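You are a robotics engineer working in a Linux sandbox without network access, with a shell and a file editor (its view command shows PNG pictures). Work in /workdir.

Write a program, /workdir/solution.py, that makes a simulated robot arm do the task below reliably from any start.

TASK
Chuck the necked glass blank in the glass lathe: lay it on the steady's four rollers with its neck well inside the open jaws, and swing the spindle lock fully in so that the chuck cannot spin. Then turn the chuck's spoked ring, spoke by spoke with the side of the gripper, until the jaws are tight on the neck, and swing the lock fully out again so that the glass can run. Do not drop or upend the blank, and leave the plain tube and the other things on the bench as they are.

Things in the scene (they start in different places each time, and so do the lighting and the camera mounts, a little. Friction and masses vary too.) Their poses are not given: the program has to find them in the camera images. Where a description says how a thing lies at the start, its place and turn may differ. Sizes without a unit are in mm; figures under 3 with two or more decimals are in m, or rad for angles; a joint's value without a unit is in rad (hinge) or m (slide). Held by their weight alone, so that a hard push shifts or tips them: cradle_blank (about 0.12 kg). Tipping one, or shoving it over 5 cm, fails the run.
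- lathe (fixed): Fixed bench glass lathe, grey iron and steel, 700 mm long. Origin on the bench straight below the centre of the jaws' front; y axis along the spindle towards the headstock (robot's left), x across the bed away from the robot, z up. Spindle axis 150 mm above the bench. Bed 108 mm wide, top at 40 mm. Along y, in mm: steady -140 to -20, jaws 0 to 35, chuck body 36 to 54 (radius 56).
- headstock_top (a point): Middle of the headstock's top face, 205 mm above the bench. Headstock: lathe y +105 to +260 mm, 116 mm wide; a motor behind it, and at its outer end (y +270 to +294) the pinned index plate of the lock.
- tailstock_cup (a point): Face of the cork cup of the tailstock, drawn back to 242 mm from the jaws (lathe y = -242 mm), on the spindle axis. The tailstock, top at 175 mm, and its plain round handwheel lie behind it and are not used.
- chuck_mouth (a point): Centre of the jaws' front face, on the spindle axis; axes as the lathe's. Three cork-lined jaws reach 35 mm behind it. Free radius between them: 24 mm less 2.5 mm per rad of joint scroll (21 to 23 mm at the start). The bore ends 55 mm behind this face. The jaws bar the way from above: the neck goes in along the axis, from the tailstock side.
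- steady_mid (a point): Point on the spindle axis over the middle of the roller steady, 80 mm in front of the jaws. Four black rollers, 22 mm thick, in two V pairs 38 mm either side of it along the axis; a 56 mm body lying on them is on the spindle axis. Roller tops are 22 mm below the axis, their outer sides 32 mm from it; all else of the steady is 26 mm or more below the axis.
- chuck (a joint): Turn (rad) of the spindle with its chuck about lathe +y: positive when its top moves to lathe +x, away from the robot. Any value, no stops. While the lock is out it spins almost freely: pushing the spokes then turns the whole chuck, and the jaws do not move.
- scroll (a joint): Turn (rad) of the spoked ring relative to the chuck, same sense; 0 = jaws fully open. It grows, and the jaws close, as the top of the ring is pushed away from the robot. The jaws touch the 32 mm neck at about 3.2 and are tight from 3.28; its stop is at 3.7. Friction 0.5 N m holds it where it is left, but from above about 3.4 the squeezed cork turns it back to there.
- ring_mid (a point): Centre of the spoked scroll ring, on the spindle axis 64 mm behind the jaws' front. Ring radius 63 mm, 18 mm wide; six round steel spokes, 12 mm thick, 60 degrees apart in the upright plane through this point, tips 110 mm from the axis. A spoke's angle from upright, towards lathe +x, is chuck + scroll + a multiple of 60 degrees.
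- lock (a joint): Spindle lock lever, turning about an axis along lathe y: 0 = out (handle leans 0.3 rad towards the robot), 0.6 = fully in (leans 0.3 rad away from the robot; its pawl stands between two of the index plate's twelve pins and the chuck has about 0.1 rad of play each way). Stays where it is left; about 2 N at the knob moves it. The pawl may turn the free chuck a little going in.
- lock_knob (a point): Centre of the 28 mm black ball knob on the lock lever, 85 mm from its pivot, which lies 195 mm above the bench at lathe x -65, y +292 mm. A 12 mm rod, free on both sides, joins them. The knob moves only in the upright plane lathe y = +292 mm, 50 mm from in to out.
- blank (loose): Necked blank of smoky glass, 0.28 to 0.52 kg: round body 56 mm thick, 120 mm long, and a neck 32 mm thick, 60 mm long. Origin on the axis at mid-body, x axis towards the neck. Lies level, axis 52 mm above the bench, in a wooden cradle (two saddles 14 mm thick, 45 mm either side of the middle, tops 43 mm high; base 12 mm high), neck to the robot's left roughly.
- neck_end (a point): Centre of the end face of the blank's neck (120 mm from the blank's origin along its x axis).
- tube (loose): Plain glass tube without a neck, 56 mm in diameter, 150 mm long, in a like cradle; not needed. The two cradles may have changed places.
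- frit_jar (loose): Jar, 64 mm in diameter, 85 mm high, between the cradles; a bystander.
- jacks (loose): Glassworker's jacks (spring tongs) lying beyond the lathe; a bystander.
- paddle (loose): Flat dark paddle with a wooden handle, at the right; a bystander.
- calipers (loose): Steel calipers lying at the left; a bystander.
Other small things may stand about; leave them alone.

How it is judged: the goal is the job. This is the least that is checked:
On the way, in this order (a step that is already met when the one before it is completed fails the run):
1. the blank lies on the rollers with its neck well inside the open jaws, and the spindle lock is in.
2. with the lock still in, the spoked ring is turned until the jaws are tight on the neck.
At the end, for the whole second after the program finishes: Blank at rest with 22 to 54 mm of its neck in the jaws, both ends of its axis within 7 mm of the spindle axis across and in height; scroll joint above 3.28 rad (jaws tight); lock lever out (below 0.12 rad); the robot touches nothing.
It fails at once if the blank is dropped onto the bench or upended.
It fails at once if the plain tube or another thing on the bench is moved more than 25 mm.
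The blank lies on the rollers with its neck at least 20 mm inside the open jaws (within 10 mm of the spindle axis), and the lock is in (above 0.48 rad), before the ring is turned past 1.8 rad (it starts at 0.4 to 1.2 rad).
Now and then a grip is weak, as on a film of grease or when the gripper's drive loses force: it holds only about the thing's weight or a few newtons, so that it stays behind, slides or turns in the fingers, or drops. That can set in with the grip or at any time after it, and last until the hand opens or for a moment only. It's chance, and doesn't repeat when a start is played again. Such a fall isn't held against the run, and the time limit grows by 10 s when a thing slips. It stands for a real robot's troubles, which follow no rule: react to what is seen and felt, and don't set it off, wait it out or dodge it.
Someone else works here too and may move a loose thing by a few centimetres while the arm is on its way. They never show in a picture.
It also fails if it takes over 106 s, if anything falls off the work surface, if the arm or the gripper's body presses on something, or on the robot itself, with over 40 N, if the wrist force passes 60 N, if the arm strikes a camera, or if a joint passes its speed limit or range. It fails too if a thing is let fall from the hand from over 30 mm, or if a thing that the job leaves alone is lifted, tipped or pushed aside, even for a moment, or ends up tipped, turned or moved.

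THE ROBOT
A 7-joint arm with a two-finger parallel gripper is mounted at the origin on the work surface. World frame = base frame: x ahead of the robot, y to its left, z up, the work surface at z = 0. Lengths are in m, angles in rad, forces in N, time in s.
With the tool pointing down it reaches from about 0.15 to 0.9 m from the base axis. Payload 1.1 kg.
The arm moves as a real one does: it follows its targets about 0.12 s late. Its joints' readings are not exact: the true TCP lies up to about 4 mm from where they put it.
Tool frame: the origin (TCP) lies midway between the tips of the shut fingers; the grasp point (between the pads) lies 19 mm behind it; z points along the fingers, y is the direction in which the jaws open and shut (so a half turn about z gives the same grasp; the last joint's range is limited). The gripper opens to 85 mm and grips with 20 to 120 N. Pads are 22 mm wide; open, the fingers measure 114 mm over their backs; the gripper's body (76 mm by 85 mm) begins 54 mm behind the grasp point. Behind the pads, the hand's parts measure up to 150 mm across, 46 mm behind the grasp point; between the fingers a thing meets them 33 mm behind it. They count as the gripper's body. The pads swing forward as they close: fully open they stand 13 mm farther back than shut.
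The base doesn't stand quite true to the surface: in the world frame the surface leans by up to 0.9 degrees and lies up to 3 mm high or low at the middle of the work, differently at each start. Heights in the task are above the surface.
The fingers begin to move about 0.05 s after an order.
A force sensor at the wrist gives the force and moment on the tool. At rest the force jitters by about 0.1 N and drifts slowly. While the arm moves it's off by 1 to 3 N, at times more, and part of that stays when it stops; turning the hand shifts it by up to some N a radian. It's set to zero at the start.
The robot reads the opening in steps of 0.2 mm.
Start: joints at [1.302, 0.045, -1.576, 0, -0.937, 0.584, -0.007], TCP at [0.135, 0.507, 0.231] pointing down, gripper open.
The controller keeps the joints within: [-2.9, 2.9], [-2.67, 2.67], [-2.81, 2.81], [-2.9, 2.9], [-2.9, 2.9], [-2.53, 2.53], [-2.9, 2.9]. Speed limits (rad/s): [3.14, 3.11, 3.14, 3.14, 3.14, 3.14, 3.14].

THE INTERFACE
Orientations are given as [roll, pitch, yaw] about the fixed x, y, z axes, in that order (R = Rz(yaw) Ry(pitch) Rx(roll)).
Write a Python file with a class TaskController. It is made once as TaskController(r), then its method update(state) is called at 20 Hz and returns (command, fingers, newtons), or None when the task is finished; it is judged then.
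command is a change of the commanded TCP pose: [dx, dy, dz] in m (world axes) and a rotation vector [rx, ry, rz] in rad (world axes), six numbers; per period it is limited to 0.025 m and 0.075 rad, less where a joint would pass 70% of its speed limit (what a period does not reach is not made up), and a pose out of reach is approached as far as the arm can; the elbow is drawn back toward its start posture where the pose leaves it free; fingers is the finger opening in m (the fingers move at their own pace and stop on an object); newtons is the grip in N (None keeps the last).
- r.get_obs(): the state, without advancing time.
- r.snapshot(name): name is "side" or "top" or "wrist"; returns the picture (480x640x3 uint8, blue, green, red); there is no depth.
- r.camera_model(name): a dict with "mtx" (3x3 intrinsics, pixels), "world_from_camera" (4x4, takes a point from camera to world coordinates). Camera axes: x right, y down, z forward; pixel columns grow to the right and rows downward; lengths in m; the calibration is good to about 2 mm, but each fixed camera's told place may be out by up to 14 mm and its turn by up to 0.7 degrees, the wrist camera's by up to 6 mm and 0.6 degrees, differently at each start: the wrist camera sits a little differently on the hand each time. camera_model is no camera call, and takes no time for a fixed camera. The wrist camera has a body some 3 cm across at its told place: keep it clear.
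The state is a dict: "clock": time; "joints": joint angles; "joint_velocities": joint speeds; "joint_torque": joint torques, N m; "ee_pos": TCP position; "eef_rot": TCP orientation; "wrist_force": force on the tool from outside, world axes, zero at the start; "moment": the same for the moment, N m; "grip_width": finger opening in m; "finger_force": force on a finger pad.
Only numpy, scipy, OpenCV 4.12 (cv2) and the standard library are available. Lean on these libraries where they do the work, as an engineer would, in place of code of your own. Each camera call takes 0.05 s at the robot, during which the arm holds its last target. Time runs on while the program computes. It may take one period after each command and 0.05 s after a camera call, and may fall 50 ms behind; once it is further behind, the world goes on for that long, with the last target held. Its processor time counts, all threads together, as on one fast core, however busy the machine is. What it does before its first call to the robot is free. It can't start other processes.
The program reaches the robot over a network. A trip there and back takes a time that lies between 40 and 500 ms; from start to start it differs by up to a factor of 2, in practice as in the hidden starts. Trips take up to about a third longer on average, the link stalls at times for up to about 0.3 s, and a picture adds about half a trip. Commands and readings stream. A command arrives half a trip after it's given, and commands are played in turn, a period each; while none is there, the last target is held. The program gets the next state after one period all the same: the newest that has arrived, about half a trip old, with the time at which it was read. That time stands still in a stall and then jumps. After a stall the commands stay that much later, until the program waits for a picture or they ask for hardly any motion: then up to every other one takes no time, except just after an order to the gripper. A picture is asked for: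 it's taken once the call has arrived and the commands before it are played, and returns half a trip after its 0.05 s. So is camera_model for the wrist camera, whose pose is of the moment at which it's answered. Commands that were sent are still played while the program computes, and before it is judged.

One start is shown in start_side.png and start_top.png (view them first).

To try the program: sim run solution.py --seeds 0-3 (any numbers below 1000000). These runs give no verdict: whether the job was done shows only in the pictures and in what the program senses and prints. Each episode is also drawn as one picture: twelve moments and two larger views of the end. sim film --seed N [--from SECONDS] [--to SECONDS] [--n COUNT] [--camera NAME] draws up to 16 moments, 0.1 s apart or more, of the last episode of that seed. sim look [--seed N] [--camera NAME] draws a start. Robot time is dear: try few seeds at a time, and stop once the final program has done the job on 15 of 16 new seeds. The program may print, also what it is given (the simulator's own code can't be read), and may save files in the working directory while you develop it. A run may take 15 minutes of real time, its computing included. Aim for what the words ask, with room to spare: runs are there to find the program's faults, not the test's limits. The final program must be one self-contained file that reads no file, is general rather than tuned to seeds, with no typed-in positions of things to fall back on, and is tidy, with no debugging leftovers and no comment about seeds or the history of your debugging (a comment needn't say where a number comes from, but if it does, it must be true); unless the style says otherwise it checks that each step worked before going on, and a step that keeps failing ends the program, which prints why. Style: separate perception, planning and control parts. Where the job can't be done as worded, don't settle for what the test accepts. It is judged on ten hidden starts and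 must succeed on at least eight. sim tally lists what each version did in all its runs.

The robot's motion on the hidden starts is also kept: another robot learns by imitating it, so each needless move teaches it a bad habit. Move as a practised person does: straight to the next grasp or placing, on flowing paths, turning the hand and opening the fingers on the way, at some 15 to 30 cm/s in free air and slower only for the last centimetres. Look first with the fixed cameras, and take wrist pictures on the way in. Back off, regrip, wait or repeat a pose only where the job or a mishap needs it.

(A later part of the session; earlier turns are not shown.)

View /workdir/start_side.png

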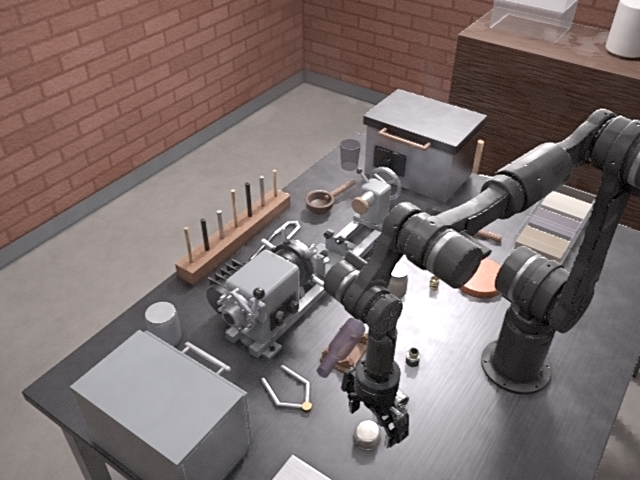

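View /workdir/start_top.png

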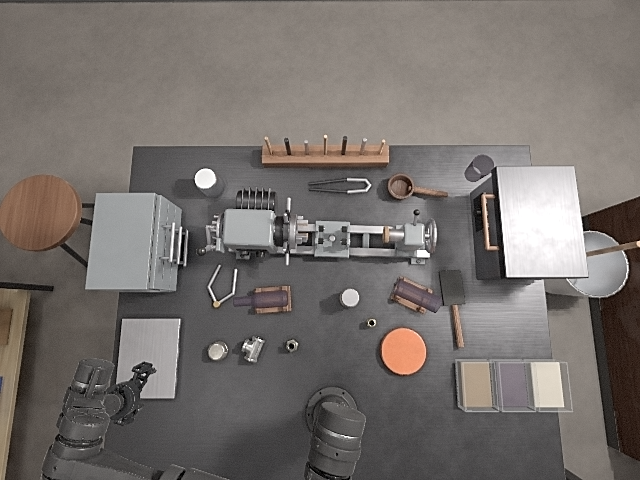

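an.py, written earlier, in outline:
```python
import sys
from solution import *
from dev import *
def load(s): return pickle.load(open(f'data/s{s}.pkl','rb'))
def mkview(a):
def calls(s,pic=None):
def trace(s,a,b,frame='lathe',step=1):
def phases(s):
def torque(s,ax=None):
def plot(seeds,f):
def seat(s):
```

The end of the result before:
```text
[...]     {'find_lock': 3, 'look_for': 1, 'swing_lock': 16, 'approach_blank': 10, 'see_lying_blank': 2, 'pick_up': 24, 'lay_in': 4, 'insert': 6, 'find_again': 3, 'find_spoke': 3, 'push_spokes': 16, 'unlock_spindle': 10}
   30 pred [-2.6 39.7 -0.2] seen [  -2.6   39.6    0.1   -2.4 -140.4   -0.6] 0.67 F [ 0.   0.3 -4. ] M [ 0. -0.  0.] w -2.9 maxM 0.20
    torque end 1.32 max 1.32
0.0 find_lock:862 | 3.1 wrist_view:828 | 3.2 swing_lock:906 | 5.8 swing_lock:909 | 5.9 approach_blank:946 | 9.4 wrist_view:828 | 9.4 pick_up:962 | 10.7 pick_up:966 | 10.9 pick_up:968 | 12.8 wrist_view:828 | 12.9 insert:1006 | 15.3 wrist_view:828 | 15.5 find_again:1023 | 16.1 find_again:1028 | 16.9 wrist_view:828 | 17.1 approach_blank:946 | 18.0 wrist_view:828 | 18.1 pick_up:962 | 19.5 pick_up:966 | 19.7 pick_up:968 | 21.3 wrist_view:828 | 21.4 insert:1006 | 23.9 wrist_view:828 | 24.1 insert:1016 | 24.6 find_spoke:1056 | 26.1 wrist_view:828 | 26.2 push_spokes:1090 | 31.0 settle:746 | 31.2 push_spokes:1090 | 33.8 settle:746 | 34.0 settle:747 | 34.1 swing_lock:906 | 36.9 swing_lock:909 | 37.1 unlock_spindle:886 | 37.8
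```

```bash
cd /workdir; ls inject.txt; md5sum solution.py; sim run solution.py --seeds 100-107
```

```text
a49fa00005d9bee57f11b13d7d61371e  solution.py
seed 100: ran (39.32 s, 0.78 s of it while the program computed)
  peaks (forces smoothed over 0.04 s; joint_speed as a share of its limit): {'wrist_N': 26.04, 'joint_speed': 0.31}
  printed:
    Mishap: the lock's pawl stands on a pin.
    Done: the blank is chucked and the lock is out.
seed 101: ran (30.65 s, 0.71 s of it while the program computed)
  peaks (forces smoothed over 0.04 s; joint_speed as a share of its limit): {'wrist_N': 19.22, 'joint_speed': 0.35}
  printed:
    Done: the blank is chucked and the lock is out.
seed 102: ran (31.61 s, 0.58 s of it while the program computed)
  peaks (forces smoothed over 0.04 s; joint_speed as a share of its limit): {'wrist_N': 16.11, 'joint_speed': 0.36}
  printed:
    Done: the blank is chucked and the lock is out.
seed 103: ran (35.78 s, 0.72 s of it while the program computed)
  peaks (forces smoothed over 0.04 s; joint_speed as a share of its limit): {'wrist_N': 17.7, 'joint_speed': 0.27}
  printed:
    Done: the blank is chucked and the lock is out.
seed 104: ran (31.67 s, 0.65 s of it while the program computed)
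  peaks (forces smoothed over 0.04 s; joint_speed as a share of its limit): {'wrist_N': 21.34, 'joint_speed': 0.33}
  printed:
    Done: the blank is chucked and the lock is out.
seed 105: ran (31.72 s, 0.53 s of it while the program computed)
  peaks (forces smoothed over 0.04 s; joint_speed as a share of its limit): {'wrist_N': 15.51, 'joint_speed': 0.28}
  printed:
    Done: the blank is chucked and the lock is out.
seed 106: ran (32.02 s, 0.53 s of it while the program computed)
  peaks (forces smoothed over 0.04 s; joint_speed as a share of its limit): {'wrist_N': 18.24, 'joint_speed': 0.24}
  printed:
    Done: the blank is chucked and the lock is out.
seed 107: ran (38.84 s, 0.63 s of it while the program computed)
  peaks (forces smoothed over 0.04 s; joint_speed as a share of its limit): {'wrist_N': 25.87, 'joint_speed': 0.35}
  printed:
    Mishap: the lock's pawl stands on a pin.
    Done: the blank is chucked and the lock is out.
seed 100 drawn, picture: /workdir/pics/film_65_100.png
seed 101 drawn, picture: /workdir/pics/film_65_101.png
seed 102 drawn, picture: /workdir/pics/film_65_102.png
seed 103 drawn, picture: /workdir/pics/film_65_103.png
seed 104 drawn, picture: /workdir/pics/film_65_104.png
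seed 105 drawn, picture: /workdir/pics/film_65_105.png
seed 106 drawn, picture: /workdir/pics/film_65_106.png
seed 107 drawn, picture: /workdir/pics/film_65_107.png
8 run
ls: cannot access 'inject.txt': No such file or directory
```

```bash
cd /workdir; python3 - <<'P'
import cv2,numpy as np
for name,ss in (('a.png',range(100,104)),('b.png',range(104,108))):
    rows=[]
    for s in ss:
        im=cv2.imread(f'pics/film_65_{s}.png')
        w=cv2.resize(im[675:,:600],(400,300)); t=cv2.resize(im[675+100:675+360,700:1140],(508,300),interpolation=cv2.INTER_CUBIC)
        a=cv2.resize(im[:225,:300],(400,300)); b=cv2.resize(im[450:675,900:],(400,300))
        r=np.hstack([a,b,w,t]); cv2.putText(r,str(s),(5,290),0,1,(0,255,255),2); rows.append(r)
    cv2.imwrite(name,np.vstack(rows))
P
```

View /workdir/a.png

View /workdir/b.png

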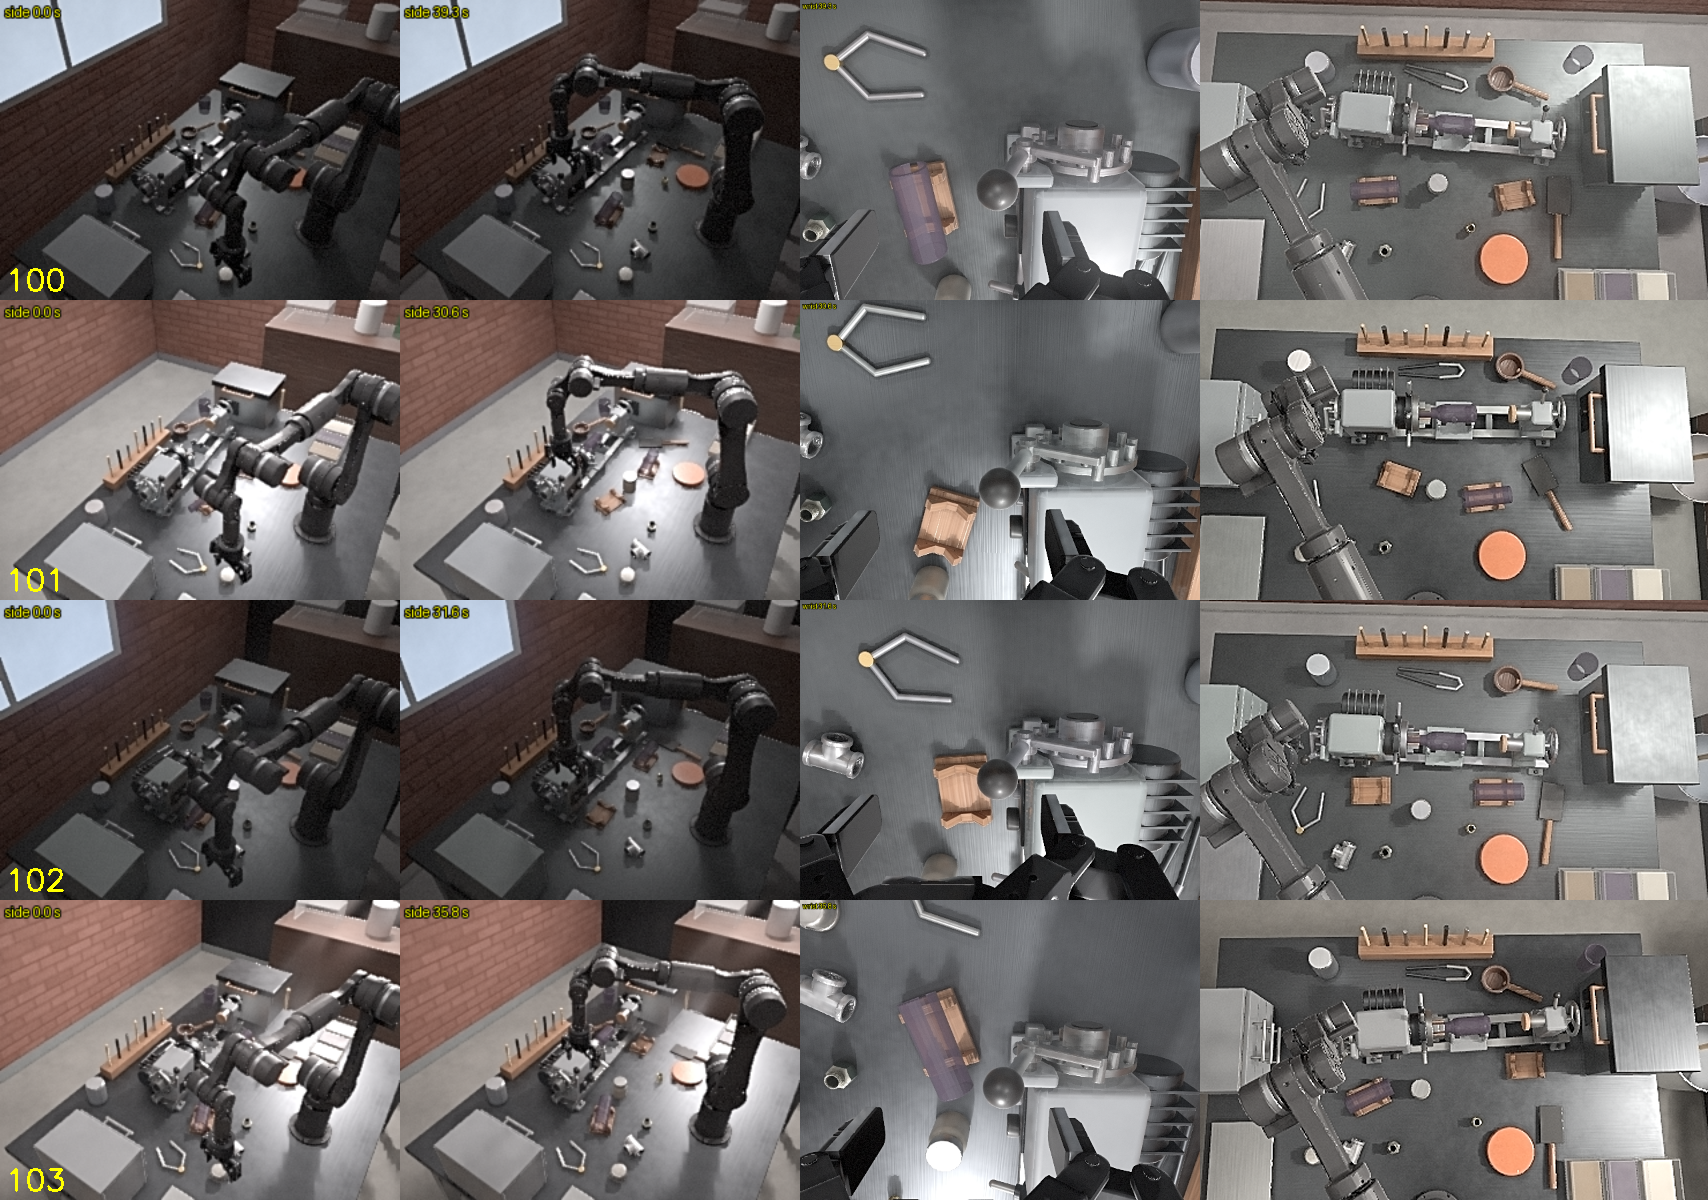

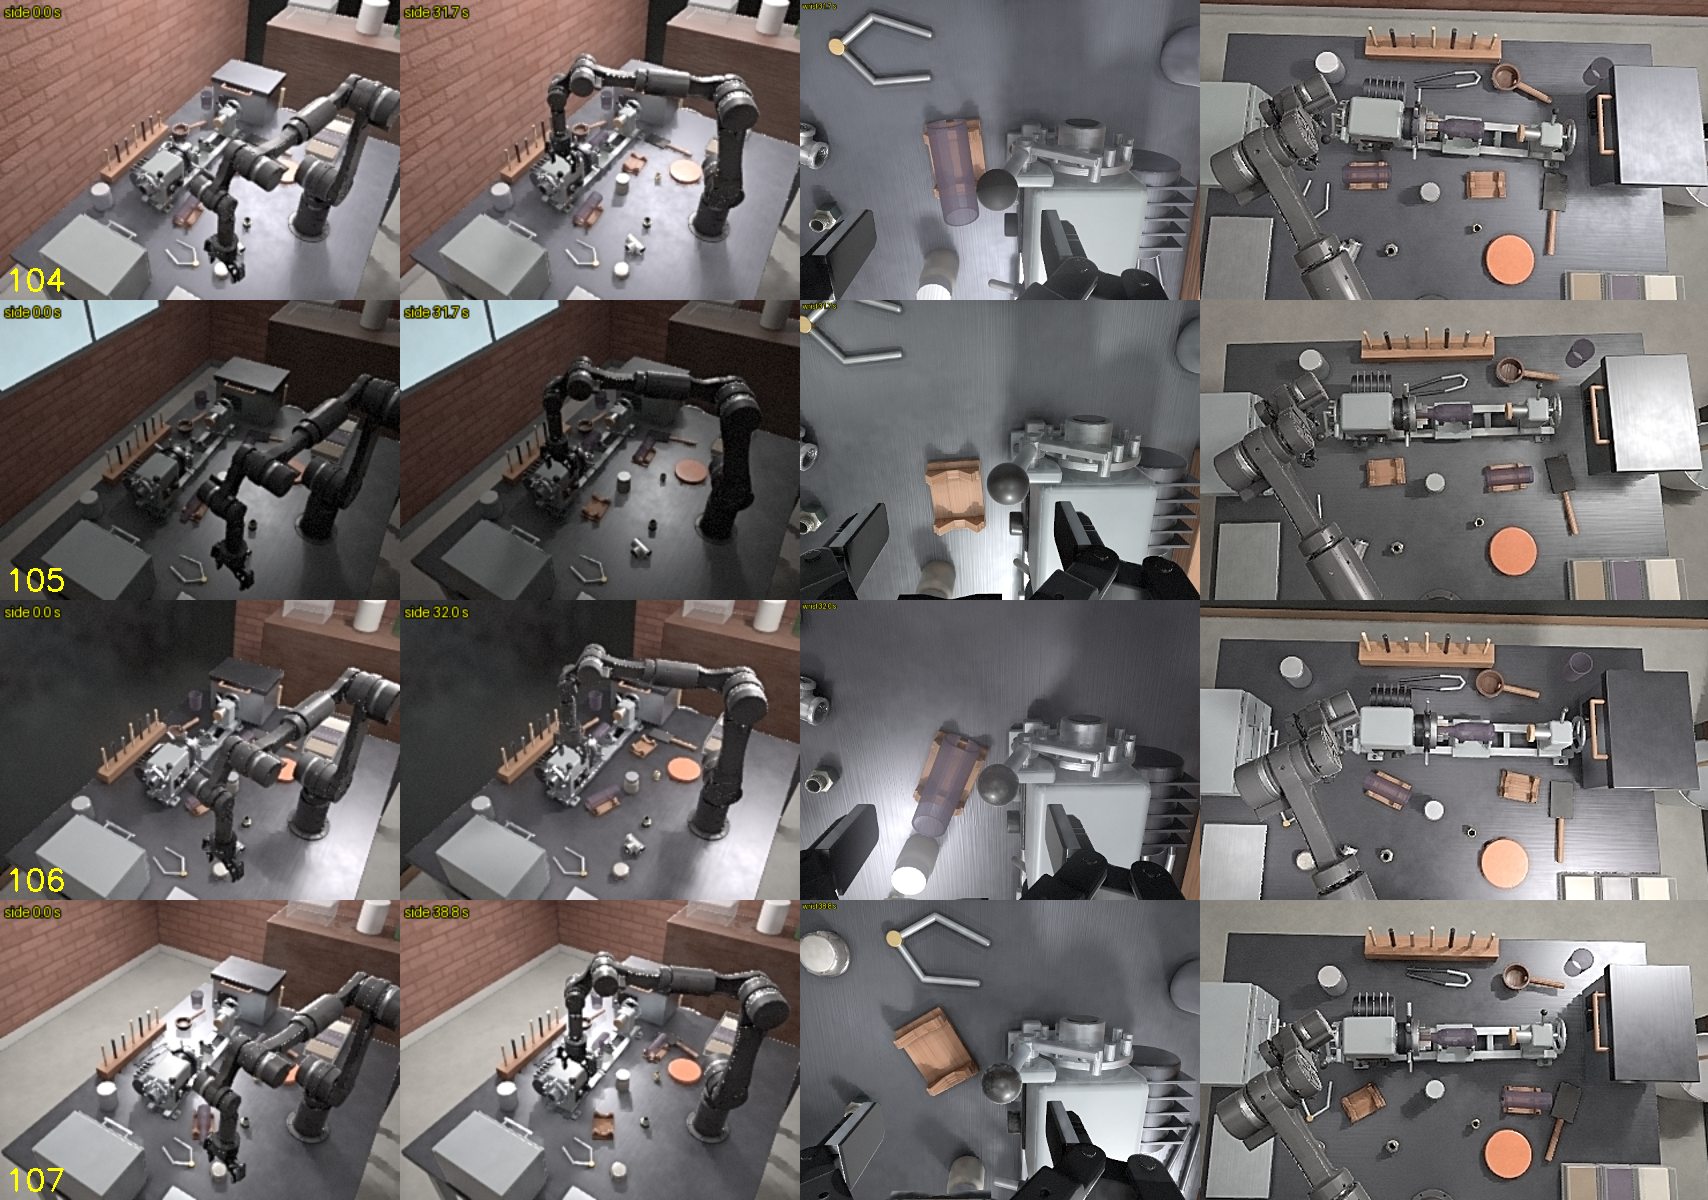

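```bash
cd /workdir; sim run solution.py --seeds 108-115 | tee last.txt | grep -v -e printed -e drawn; python3 - <<'P'
import cv2,numpy as np,re
f=dict((int(a),b) for a,b in re.findall(r'seed (\d+) drawn, picture: (\S+)',open('last.txt').read()))
for name,ss in (('a.png',range(108,112)),('b.png',range(112,116))):
    rows=[]
    for s in ss:
        im=cv2.imread(f[s])
        w=cv2.resize(im[675:,:600],(400,300)); t=cv2.resize(im[675+100:675+360,700:1140],(508,300),interpolation=cv2.INTER_CUBIC)
        a=cv2.resize(im[:225,:300],(400,300)); b=cv2.resize(im[450:675,900:],(400,300))
        r=np.hstack([a,b,w,t]); cv2.putText(r,str(s),(5,290),0,1,(0,255,255),2); rows.append(r)
    cv2.imwrite(name,np.vstack(rows))
P
```

View /workdir/a.png

View /workdir/b.png

```text
seed 108: ran (31.49 s, 0.66 s of it while the program computed)
  peaks (forces smoothed over 0.04 s; joint_speed as a share of its limit): {'wrist_N': 20.13, 'joint_speed': 0.29}
    Done: the blank is chucked and the lock is out.
seed 109: ran (33.82 s, 0.57 s of it while the program computed)
  peaks (forces smoothed over 0.04 s; joint_speed as a share of its limit): {'wrist_N': 19.13, 'joint_speed': 0.24}
    Done: the blank is chucked and the lock is out.
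seed 110: ran (32.71 s, 0.55 s of it while the program computed)
  peaks (forces smoothed over 0.04 s; joint_speed as a share of its limit): {'wrist_N': 21.34, 'joint_speed': 0.27}
    Done: the blank is chucked and the lock is out.
seed 111: ran (32.22 s, 0.72 s of it while the program computed)
  peaks (forces smoothed over 0.04 s; joint_speed as a share of its limit): {'wrist_N': 19.99, 'joint_speed': 0.28}
    Done: the blank is chucked and the lock is out.
seed 112: ran (30.72 s, 0.68 s of it while the program computed)
  peaks (forces smoothed over 0.04 s; joint_speed as a share of its limit): {'wrist_N': 14.71, 'joint_speed': 0.29}
    Done: the blank is chucked and the lock is out.
seed 113: ran (33.77 s, 0.63 s of it while the program computed)
  peaks (forces smoothed over 0.04 s; joint_speed as a share of its limit): {'wrist_N': 19.76, 'joint_speed': 0.28}
    Done: the blank is chucked and the lock is out.
seed 114: ran (32.85 s, 0.72 s of it while the program computed)
  peaks (forces smoothed over 0.04 s; joint_speed as a share of its limit): {'wrist_N': 18.86, 'joint_speed': 0.25}
    Done: the blank is chucked and the lock is out.
seed 115: ran (31.27 s, 0.56 s of it while the program computed)
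  peaks (forces smoothed over 0.04 s; joint_speed as a share of its limit): {'wrist_N': 20.84, 'joint_speed': 0.42}
    Done: the blank is chucked and the lock is out.
8 run
```

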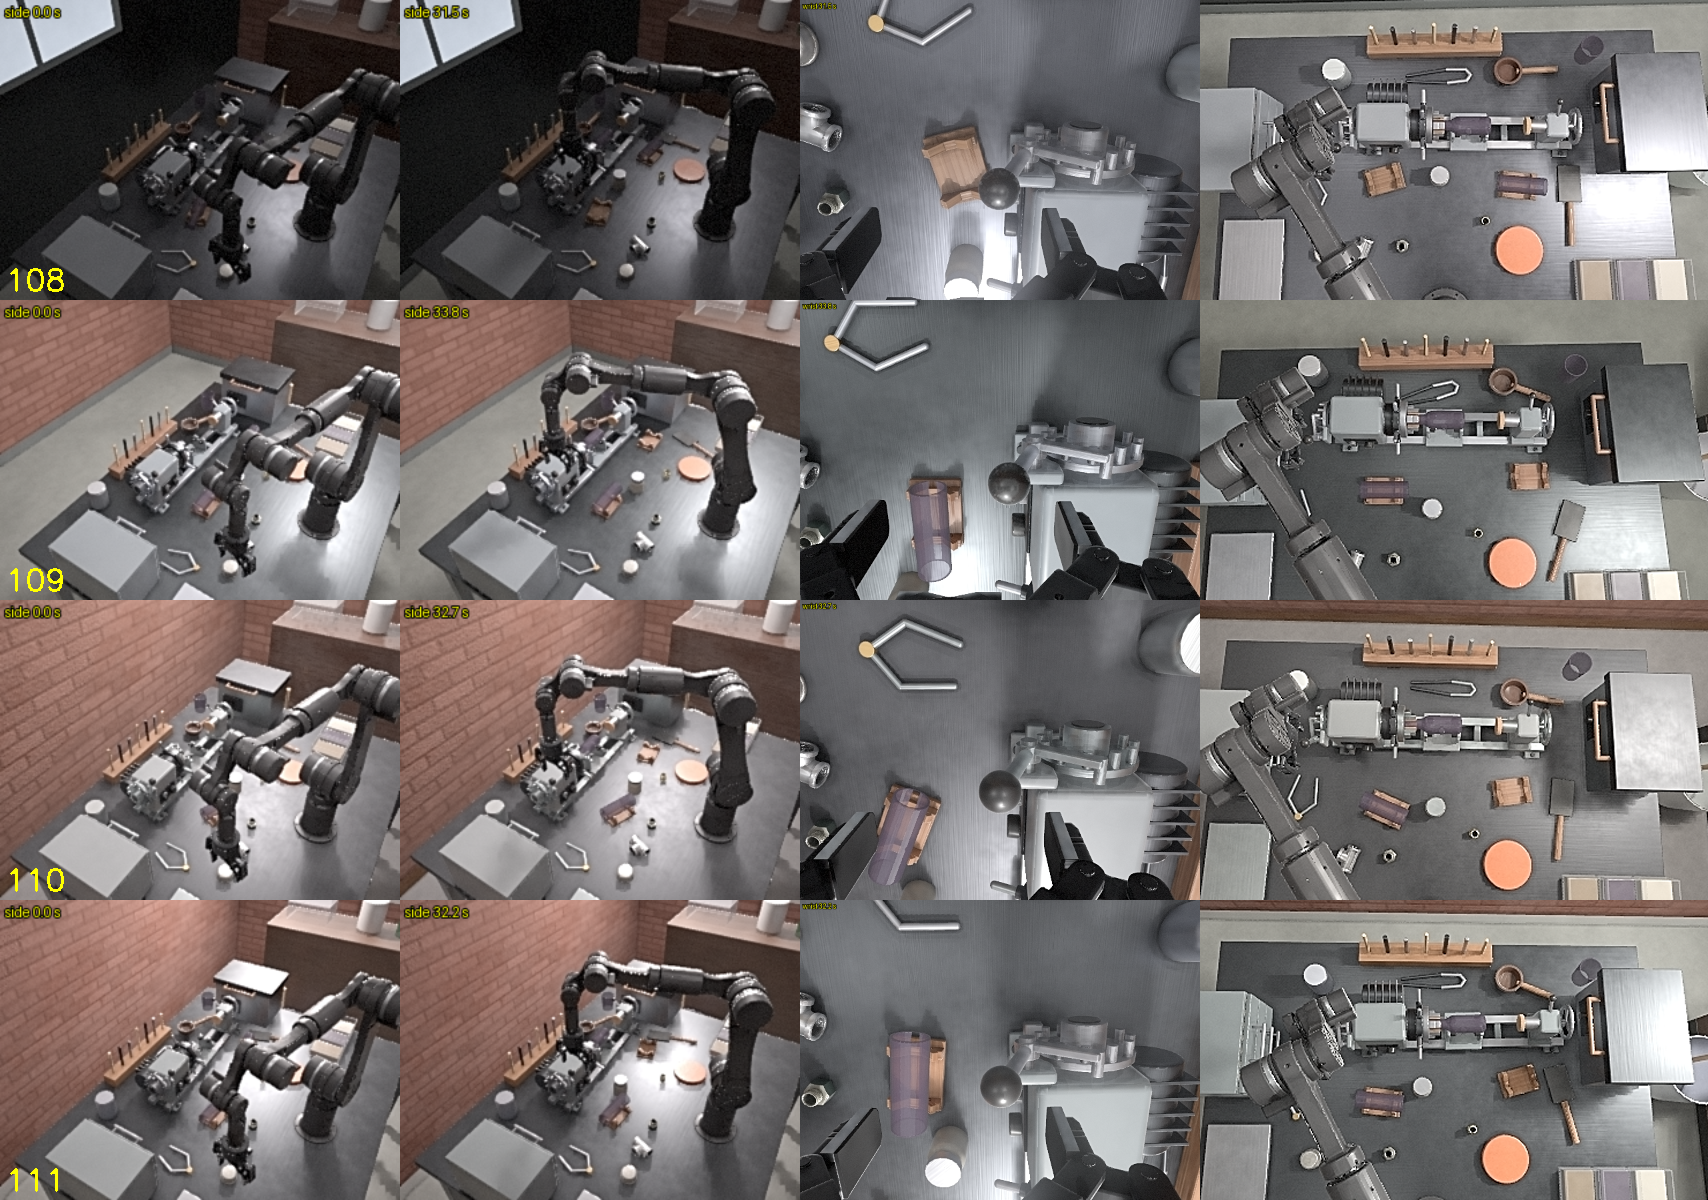

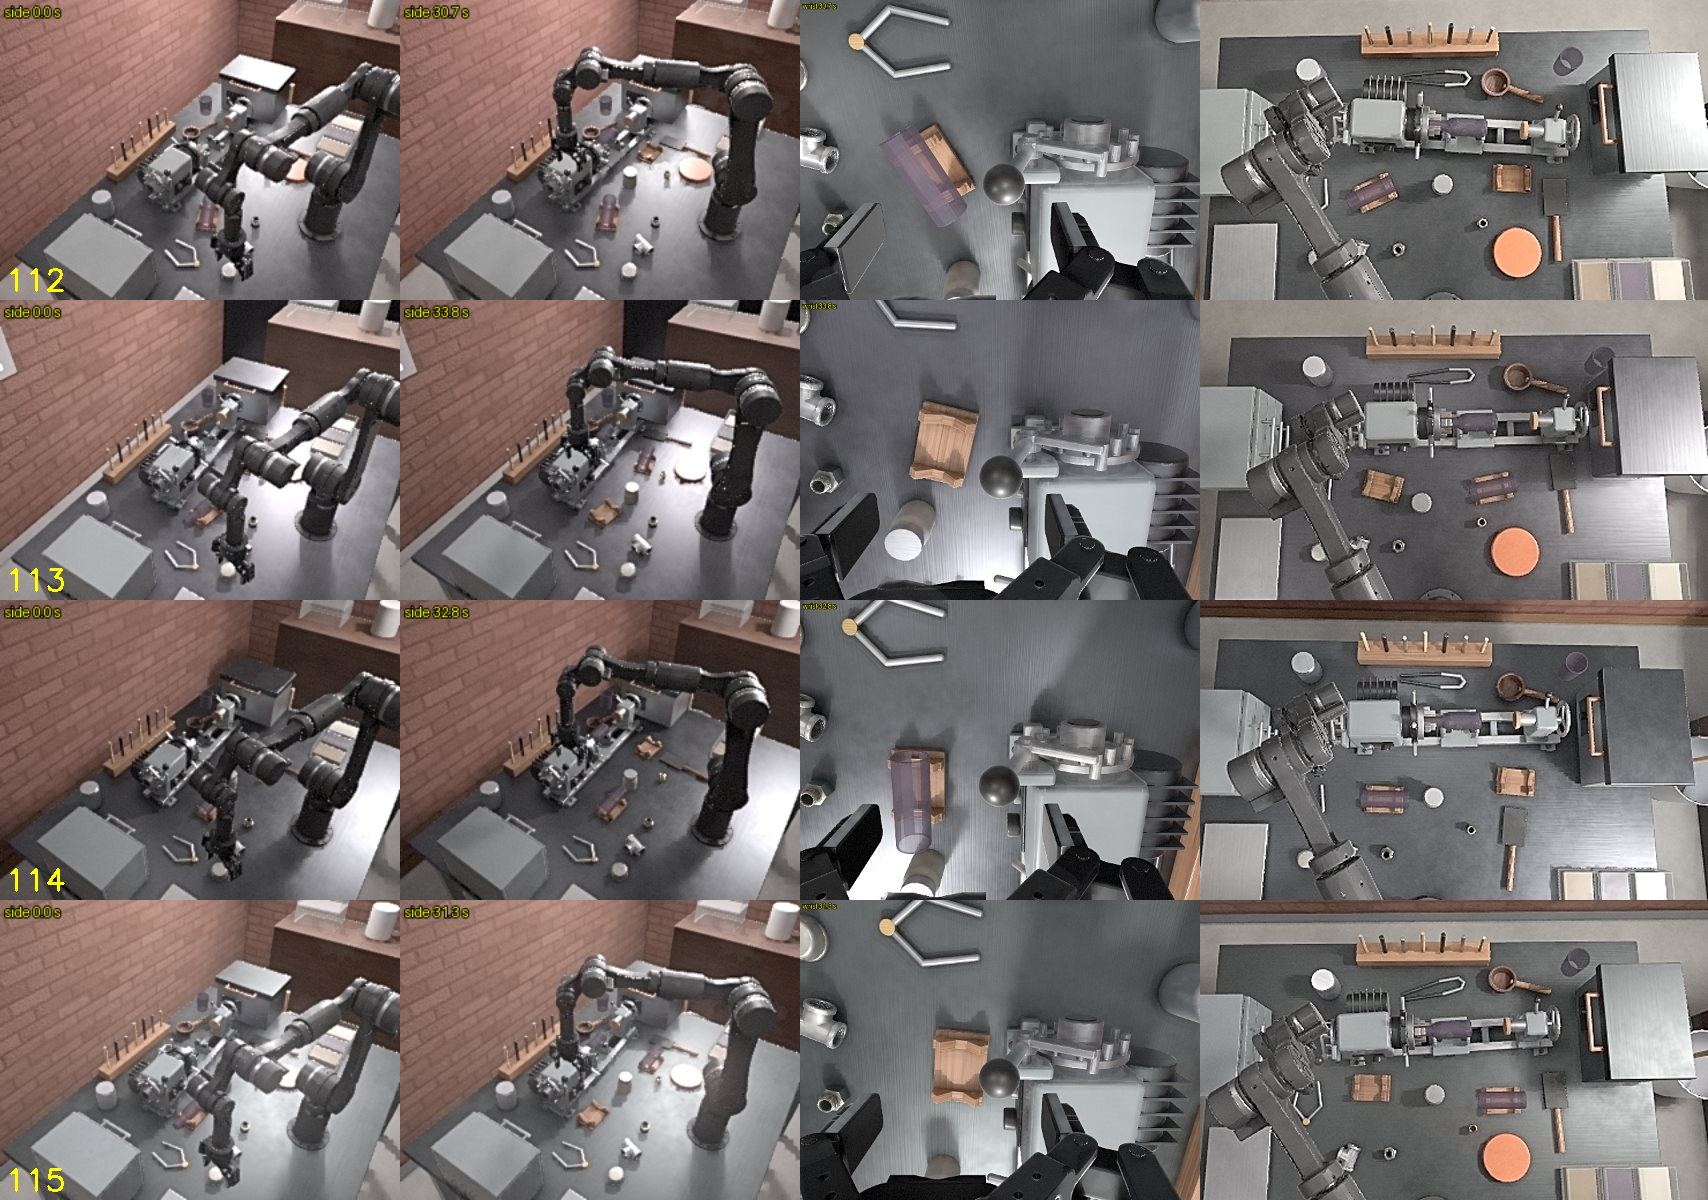

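```bash
cd /workdir; md5sum solution.py; sim tally | tail -70; grep -n -i -e seed -e debug -e 'open(' -e pickle solution.py; awk 'length>120' solution.py
```

```text
a49fa00005d9bee57f11b13d7d61371e  solution.py
versions 1-4: 26 runs
version 5, dbg.py: 1 runs, on seeds 6; peak wrist force 25 N, highest fall 0 mm, largest shift of a thing to be left alone 1 mm
version 6, dbg.py: 4 runs, on seeds 6-9; peak wrist force 26 N, highest fall 1 mm, largest shift of a thing to be left alone 1 mm
version 7, dbg.py: 6 runs, on seeds 26-31; peak wrist force 25 N, highest fall 0 mm, largest shift of a thing to be left alone 2 mm
version 8, dbg.py: 8 runs, on seeds 40-47; peak wrist force 53 N, highest fall 0 mm, largest shift of a thing to be left alone 2 mm
version 9, dbg.py: 2 runs, on seeds 40,46; peak wrist force 38 N, highest fall 0 mm, largest shift of a thing to be left alone 0 mm
version 10, dbg.py: 2 runs, on seeds 40,46; peak wrist force 25 N, highest fall 0 mm, largest shift of a thing to be left alone 1 mm
version 11, dbg.py: 3 runs, on seeds 27,29,31; peak wrist force 20 N, highest fall 120 mm, largest shift of a thing to be left alone 25 mm
version 12, dbg.py: 1 runs, on seeds 29; peak wrist force 20 N, highest fall 120 mm, largest shift of a thing to be left alone 25 mm
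version 13, dbg.py: 2 runs, on seeds 28,30; peak wrist force 26 N, highest fall 0 mm, largest shift of a thing to be left alone 2 mm
version 14, dbg.py: 1 runs, on seeds 30; peak wrist force 20 N, highest fall 1 mm, largest shift of a thing to be left alone 0 mm
version 15, dbg.py: 1 runs, on seeds 30; peak wrist force 22 N, highest fall 1 mm, largest shift of a thing to be left alone 0 mm
version 16, solution.py as it stands: 16 runs, on seeds 100-115; peak wrist force 26 N, highest fall 1 mm, largest shift of a thing to be left alone 2 mm
```

```bash
cd /workdir; python3 -c "
from an import *
phases(29)"; sim film --seed 29 --from 9 --to 32 --n 16 --camera side
```

```text
0.0 find_lock:848 | 2.9 wrist_view:814 | 3.0 swing_lock:892 | 5.5 swing_lock:895 | 5.6 approach_blank:932 | 7.8 wrist_view:814 | 7.9 pick_up:948 | 9.2 pick_up:952 | 9.4 pick_up:954 | 11.5 find_again:1007 | 11.8 find_again:1016 | 12.3 approach_blank:932 | 14.4 wrist_view:814 | 14.5 approach_blank:932 | 15.7 wrist_view:814 | 15.8 pick_up:948 | 17.3 pick_up:952 | 17.5 pick_up:954 | 19.5 wrist_view:814 | 19.6 insert:992 | 22.1 wrist_view:814 | 22.2 insert:1000 | 22.5 find_spoke:1040 | 24.1 wrist_view:814 | 24.2 push_spokes:1074 | 30.5 settle:732 | 30.7 push_spokes:1074 | 34.2 settle:732 | 34.4 settle:733 | 34.4 swing_lock:892 | 37.3 swing_lock:895 | 37.5 unlock_spindle:872 | 38.2 
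picture: /workdir/pics/part_1_29.png
```

View /workdir/pics/part_1_29.png

```bash
cd /workdir; sim film --seed 29 --from 10.2 --to 20 --n 12 --camera top; python3 -c "
from an import *
L=load(29)
ims=[c['args'][0]['image'] for c in L['calls'] if c['name'] in('survey_blank','locate_lying_blank')]
print([ (c['name'],round(c['clock'],1)) for c in L['calls']])
tile(ims,3,'a.png')"
```

View /workdir/a.png

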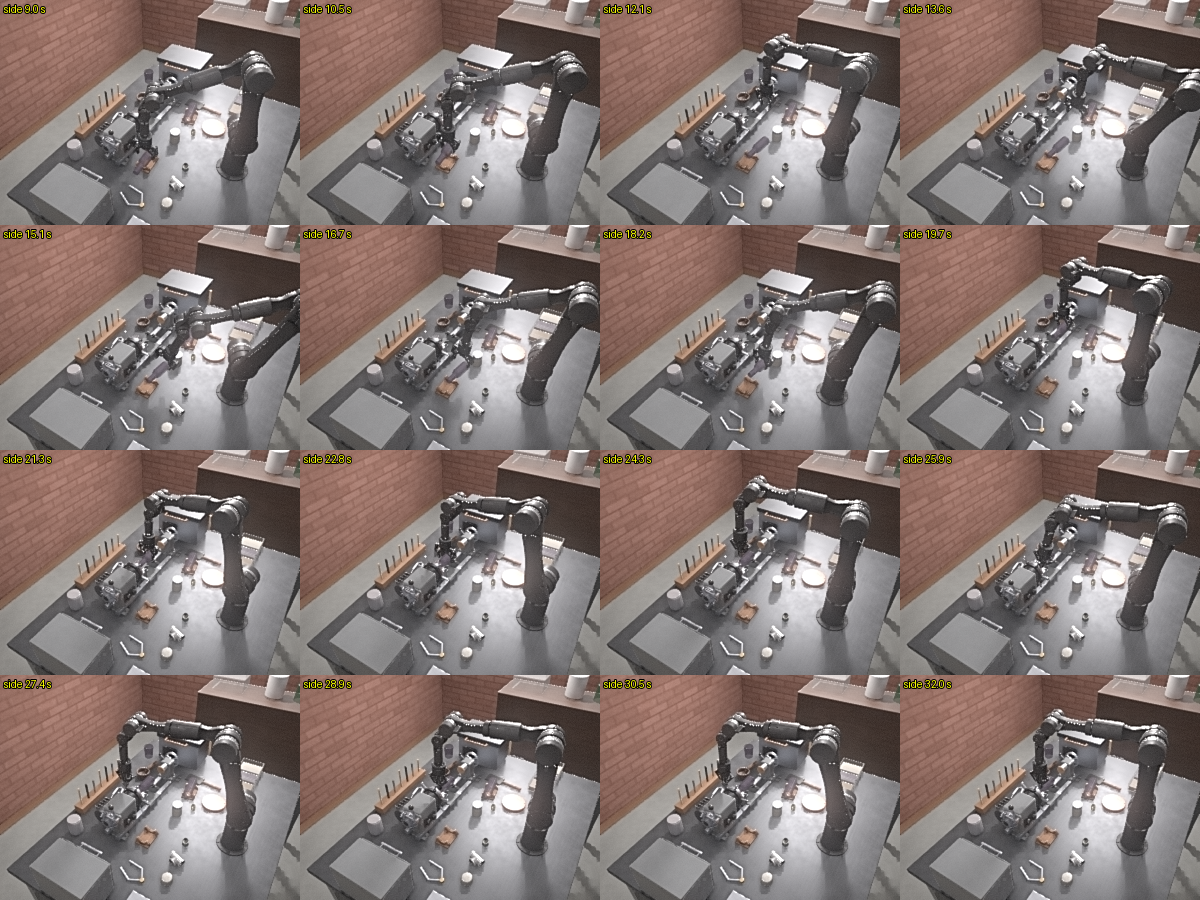

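```text
picture: /workdir/pics/part_2_29.png
[('survey_lathe', 0), ('survey_blank', 0), ('wrist_mount', 0), ('locate_knob', 2.9), ('plan_grasp', 5.5), ('locate_lying_blank', 7.8), ('plan_grasp', 7.8), ('plan_grasp', 11.7), ('survey_blank', 12.2), ('plan_grasp', 12.2), ('locate_lying_blank', 14.5), ('plan_grasp', 14.5), ('locate_lying_blank', 15.8), ('plan_grasp', 15.8), ('locate_held_blank', 19.5), ('locate_steady', 19.5), ('locate_held_blank', 22.1), ('locate_spokes', 24.1)]
```

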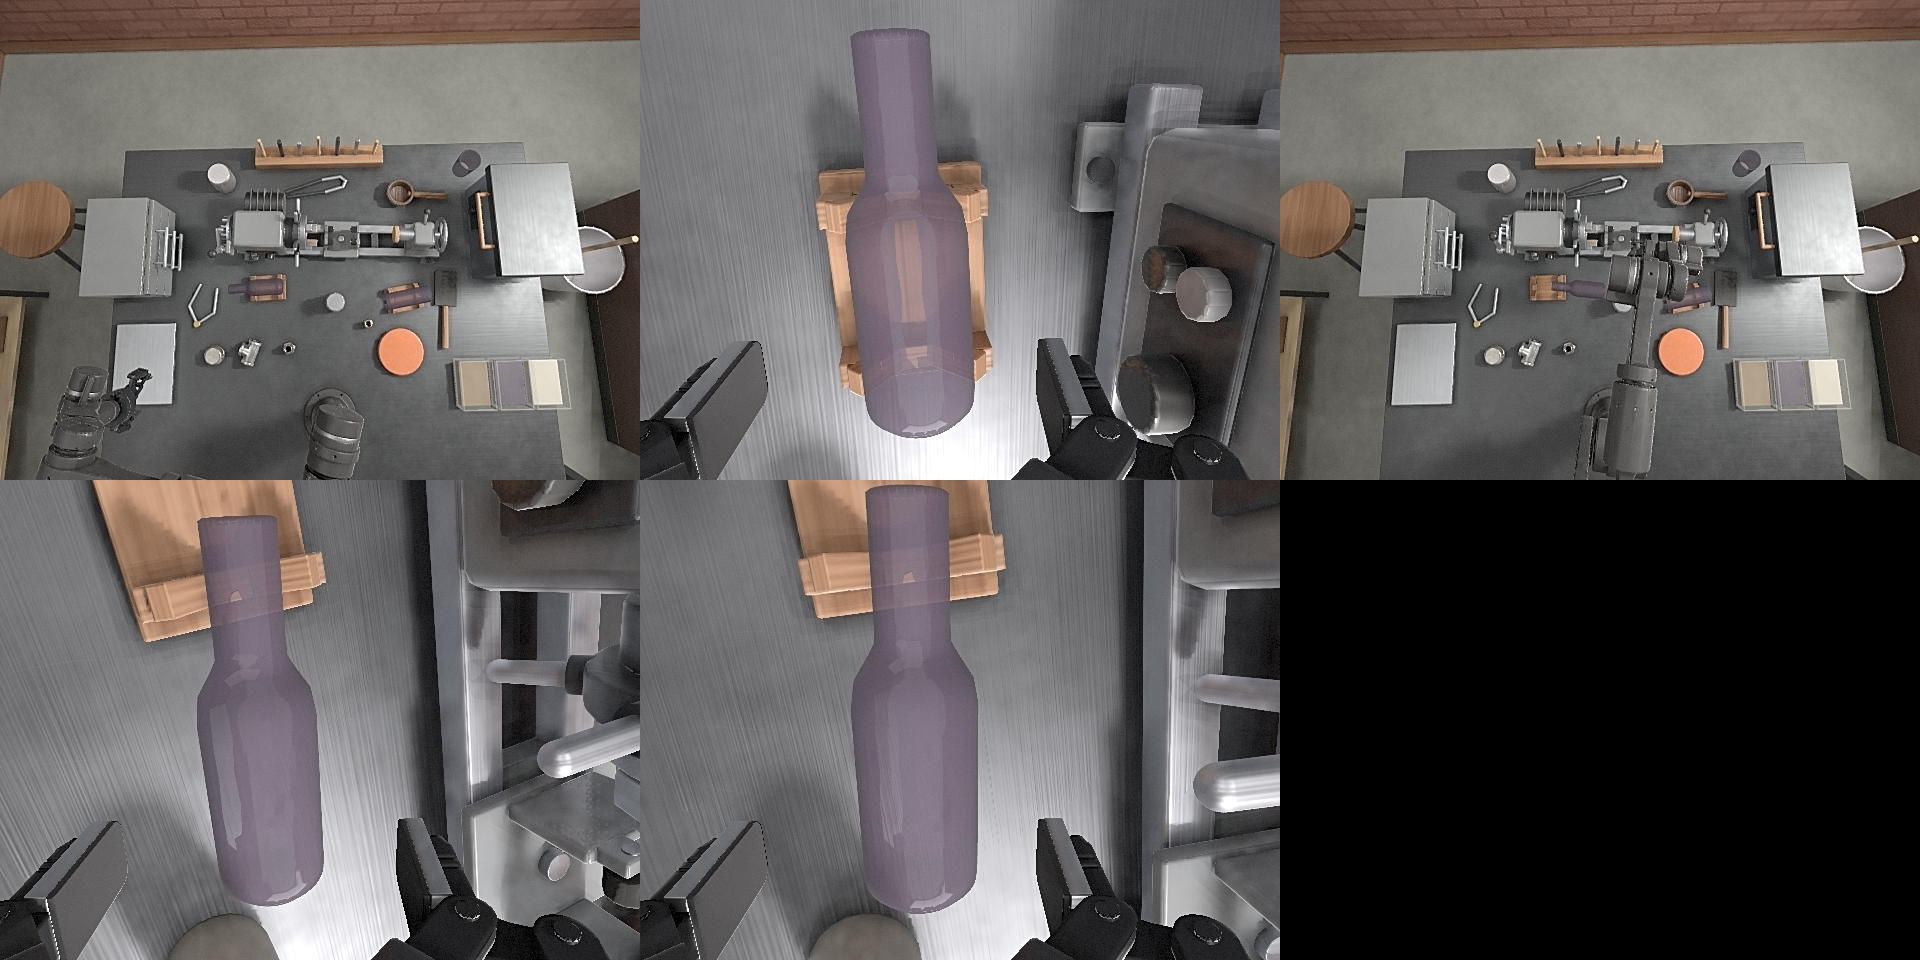

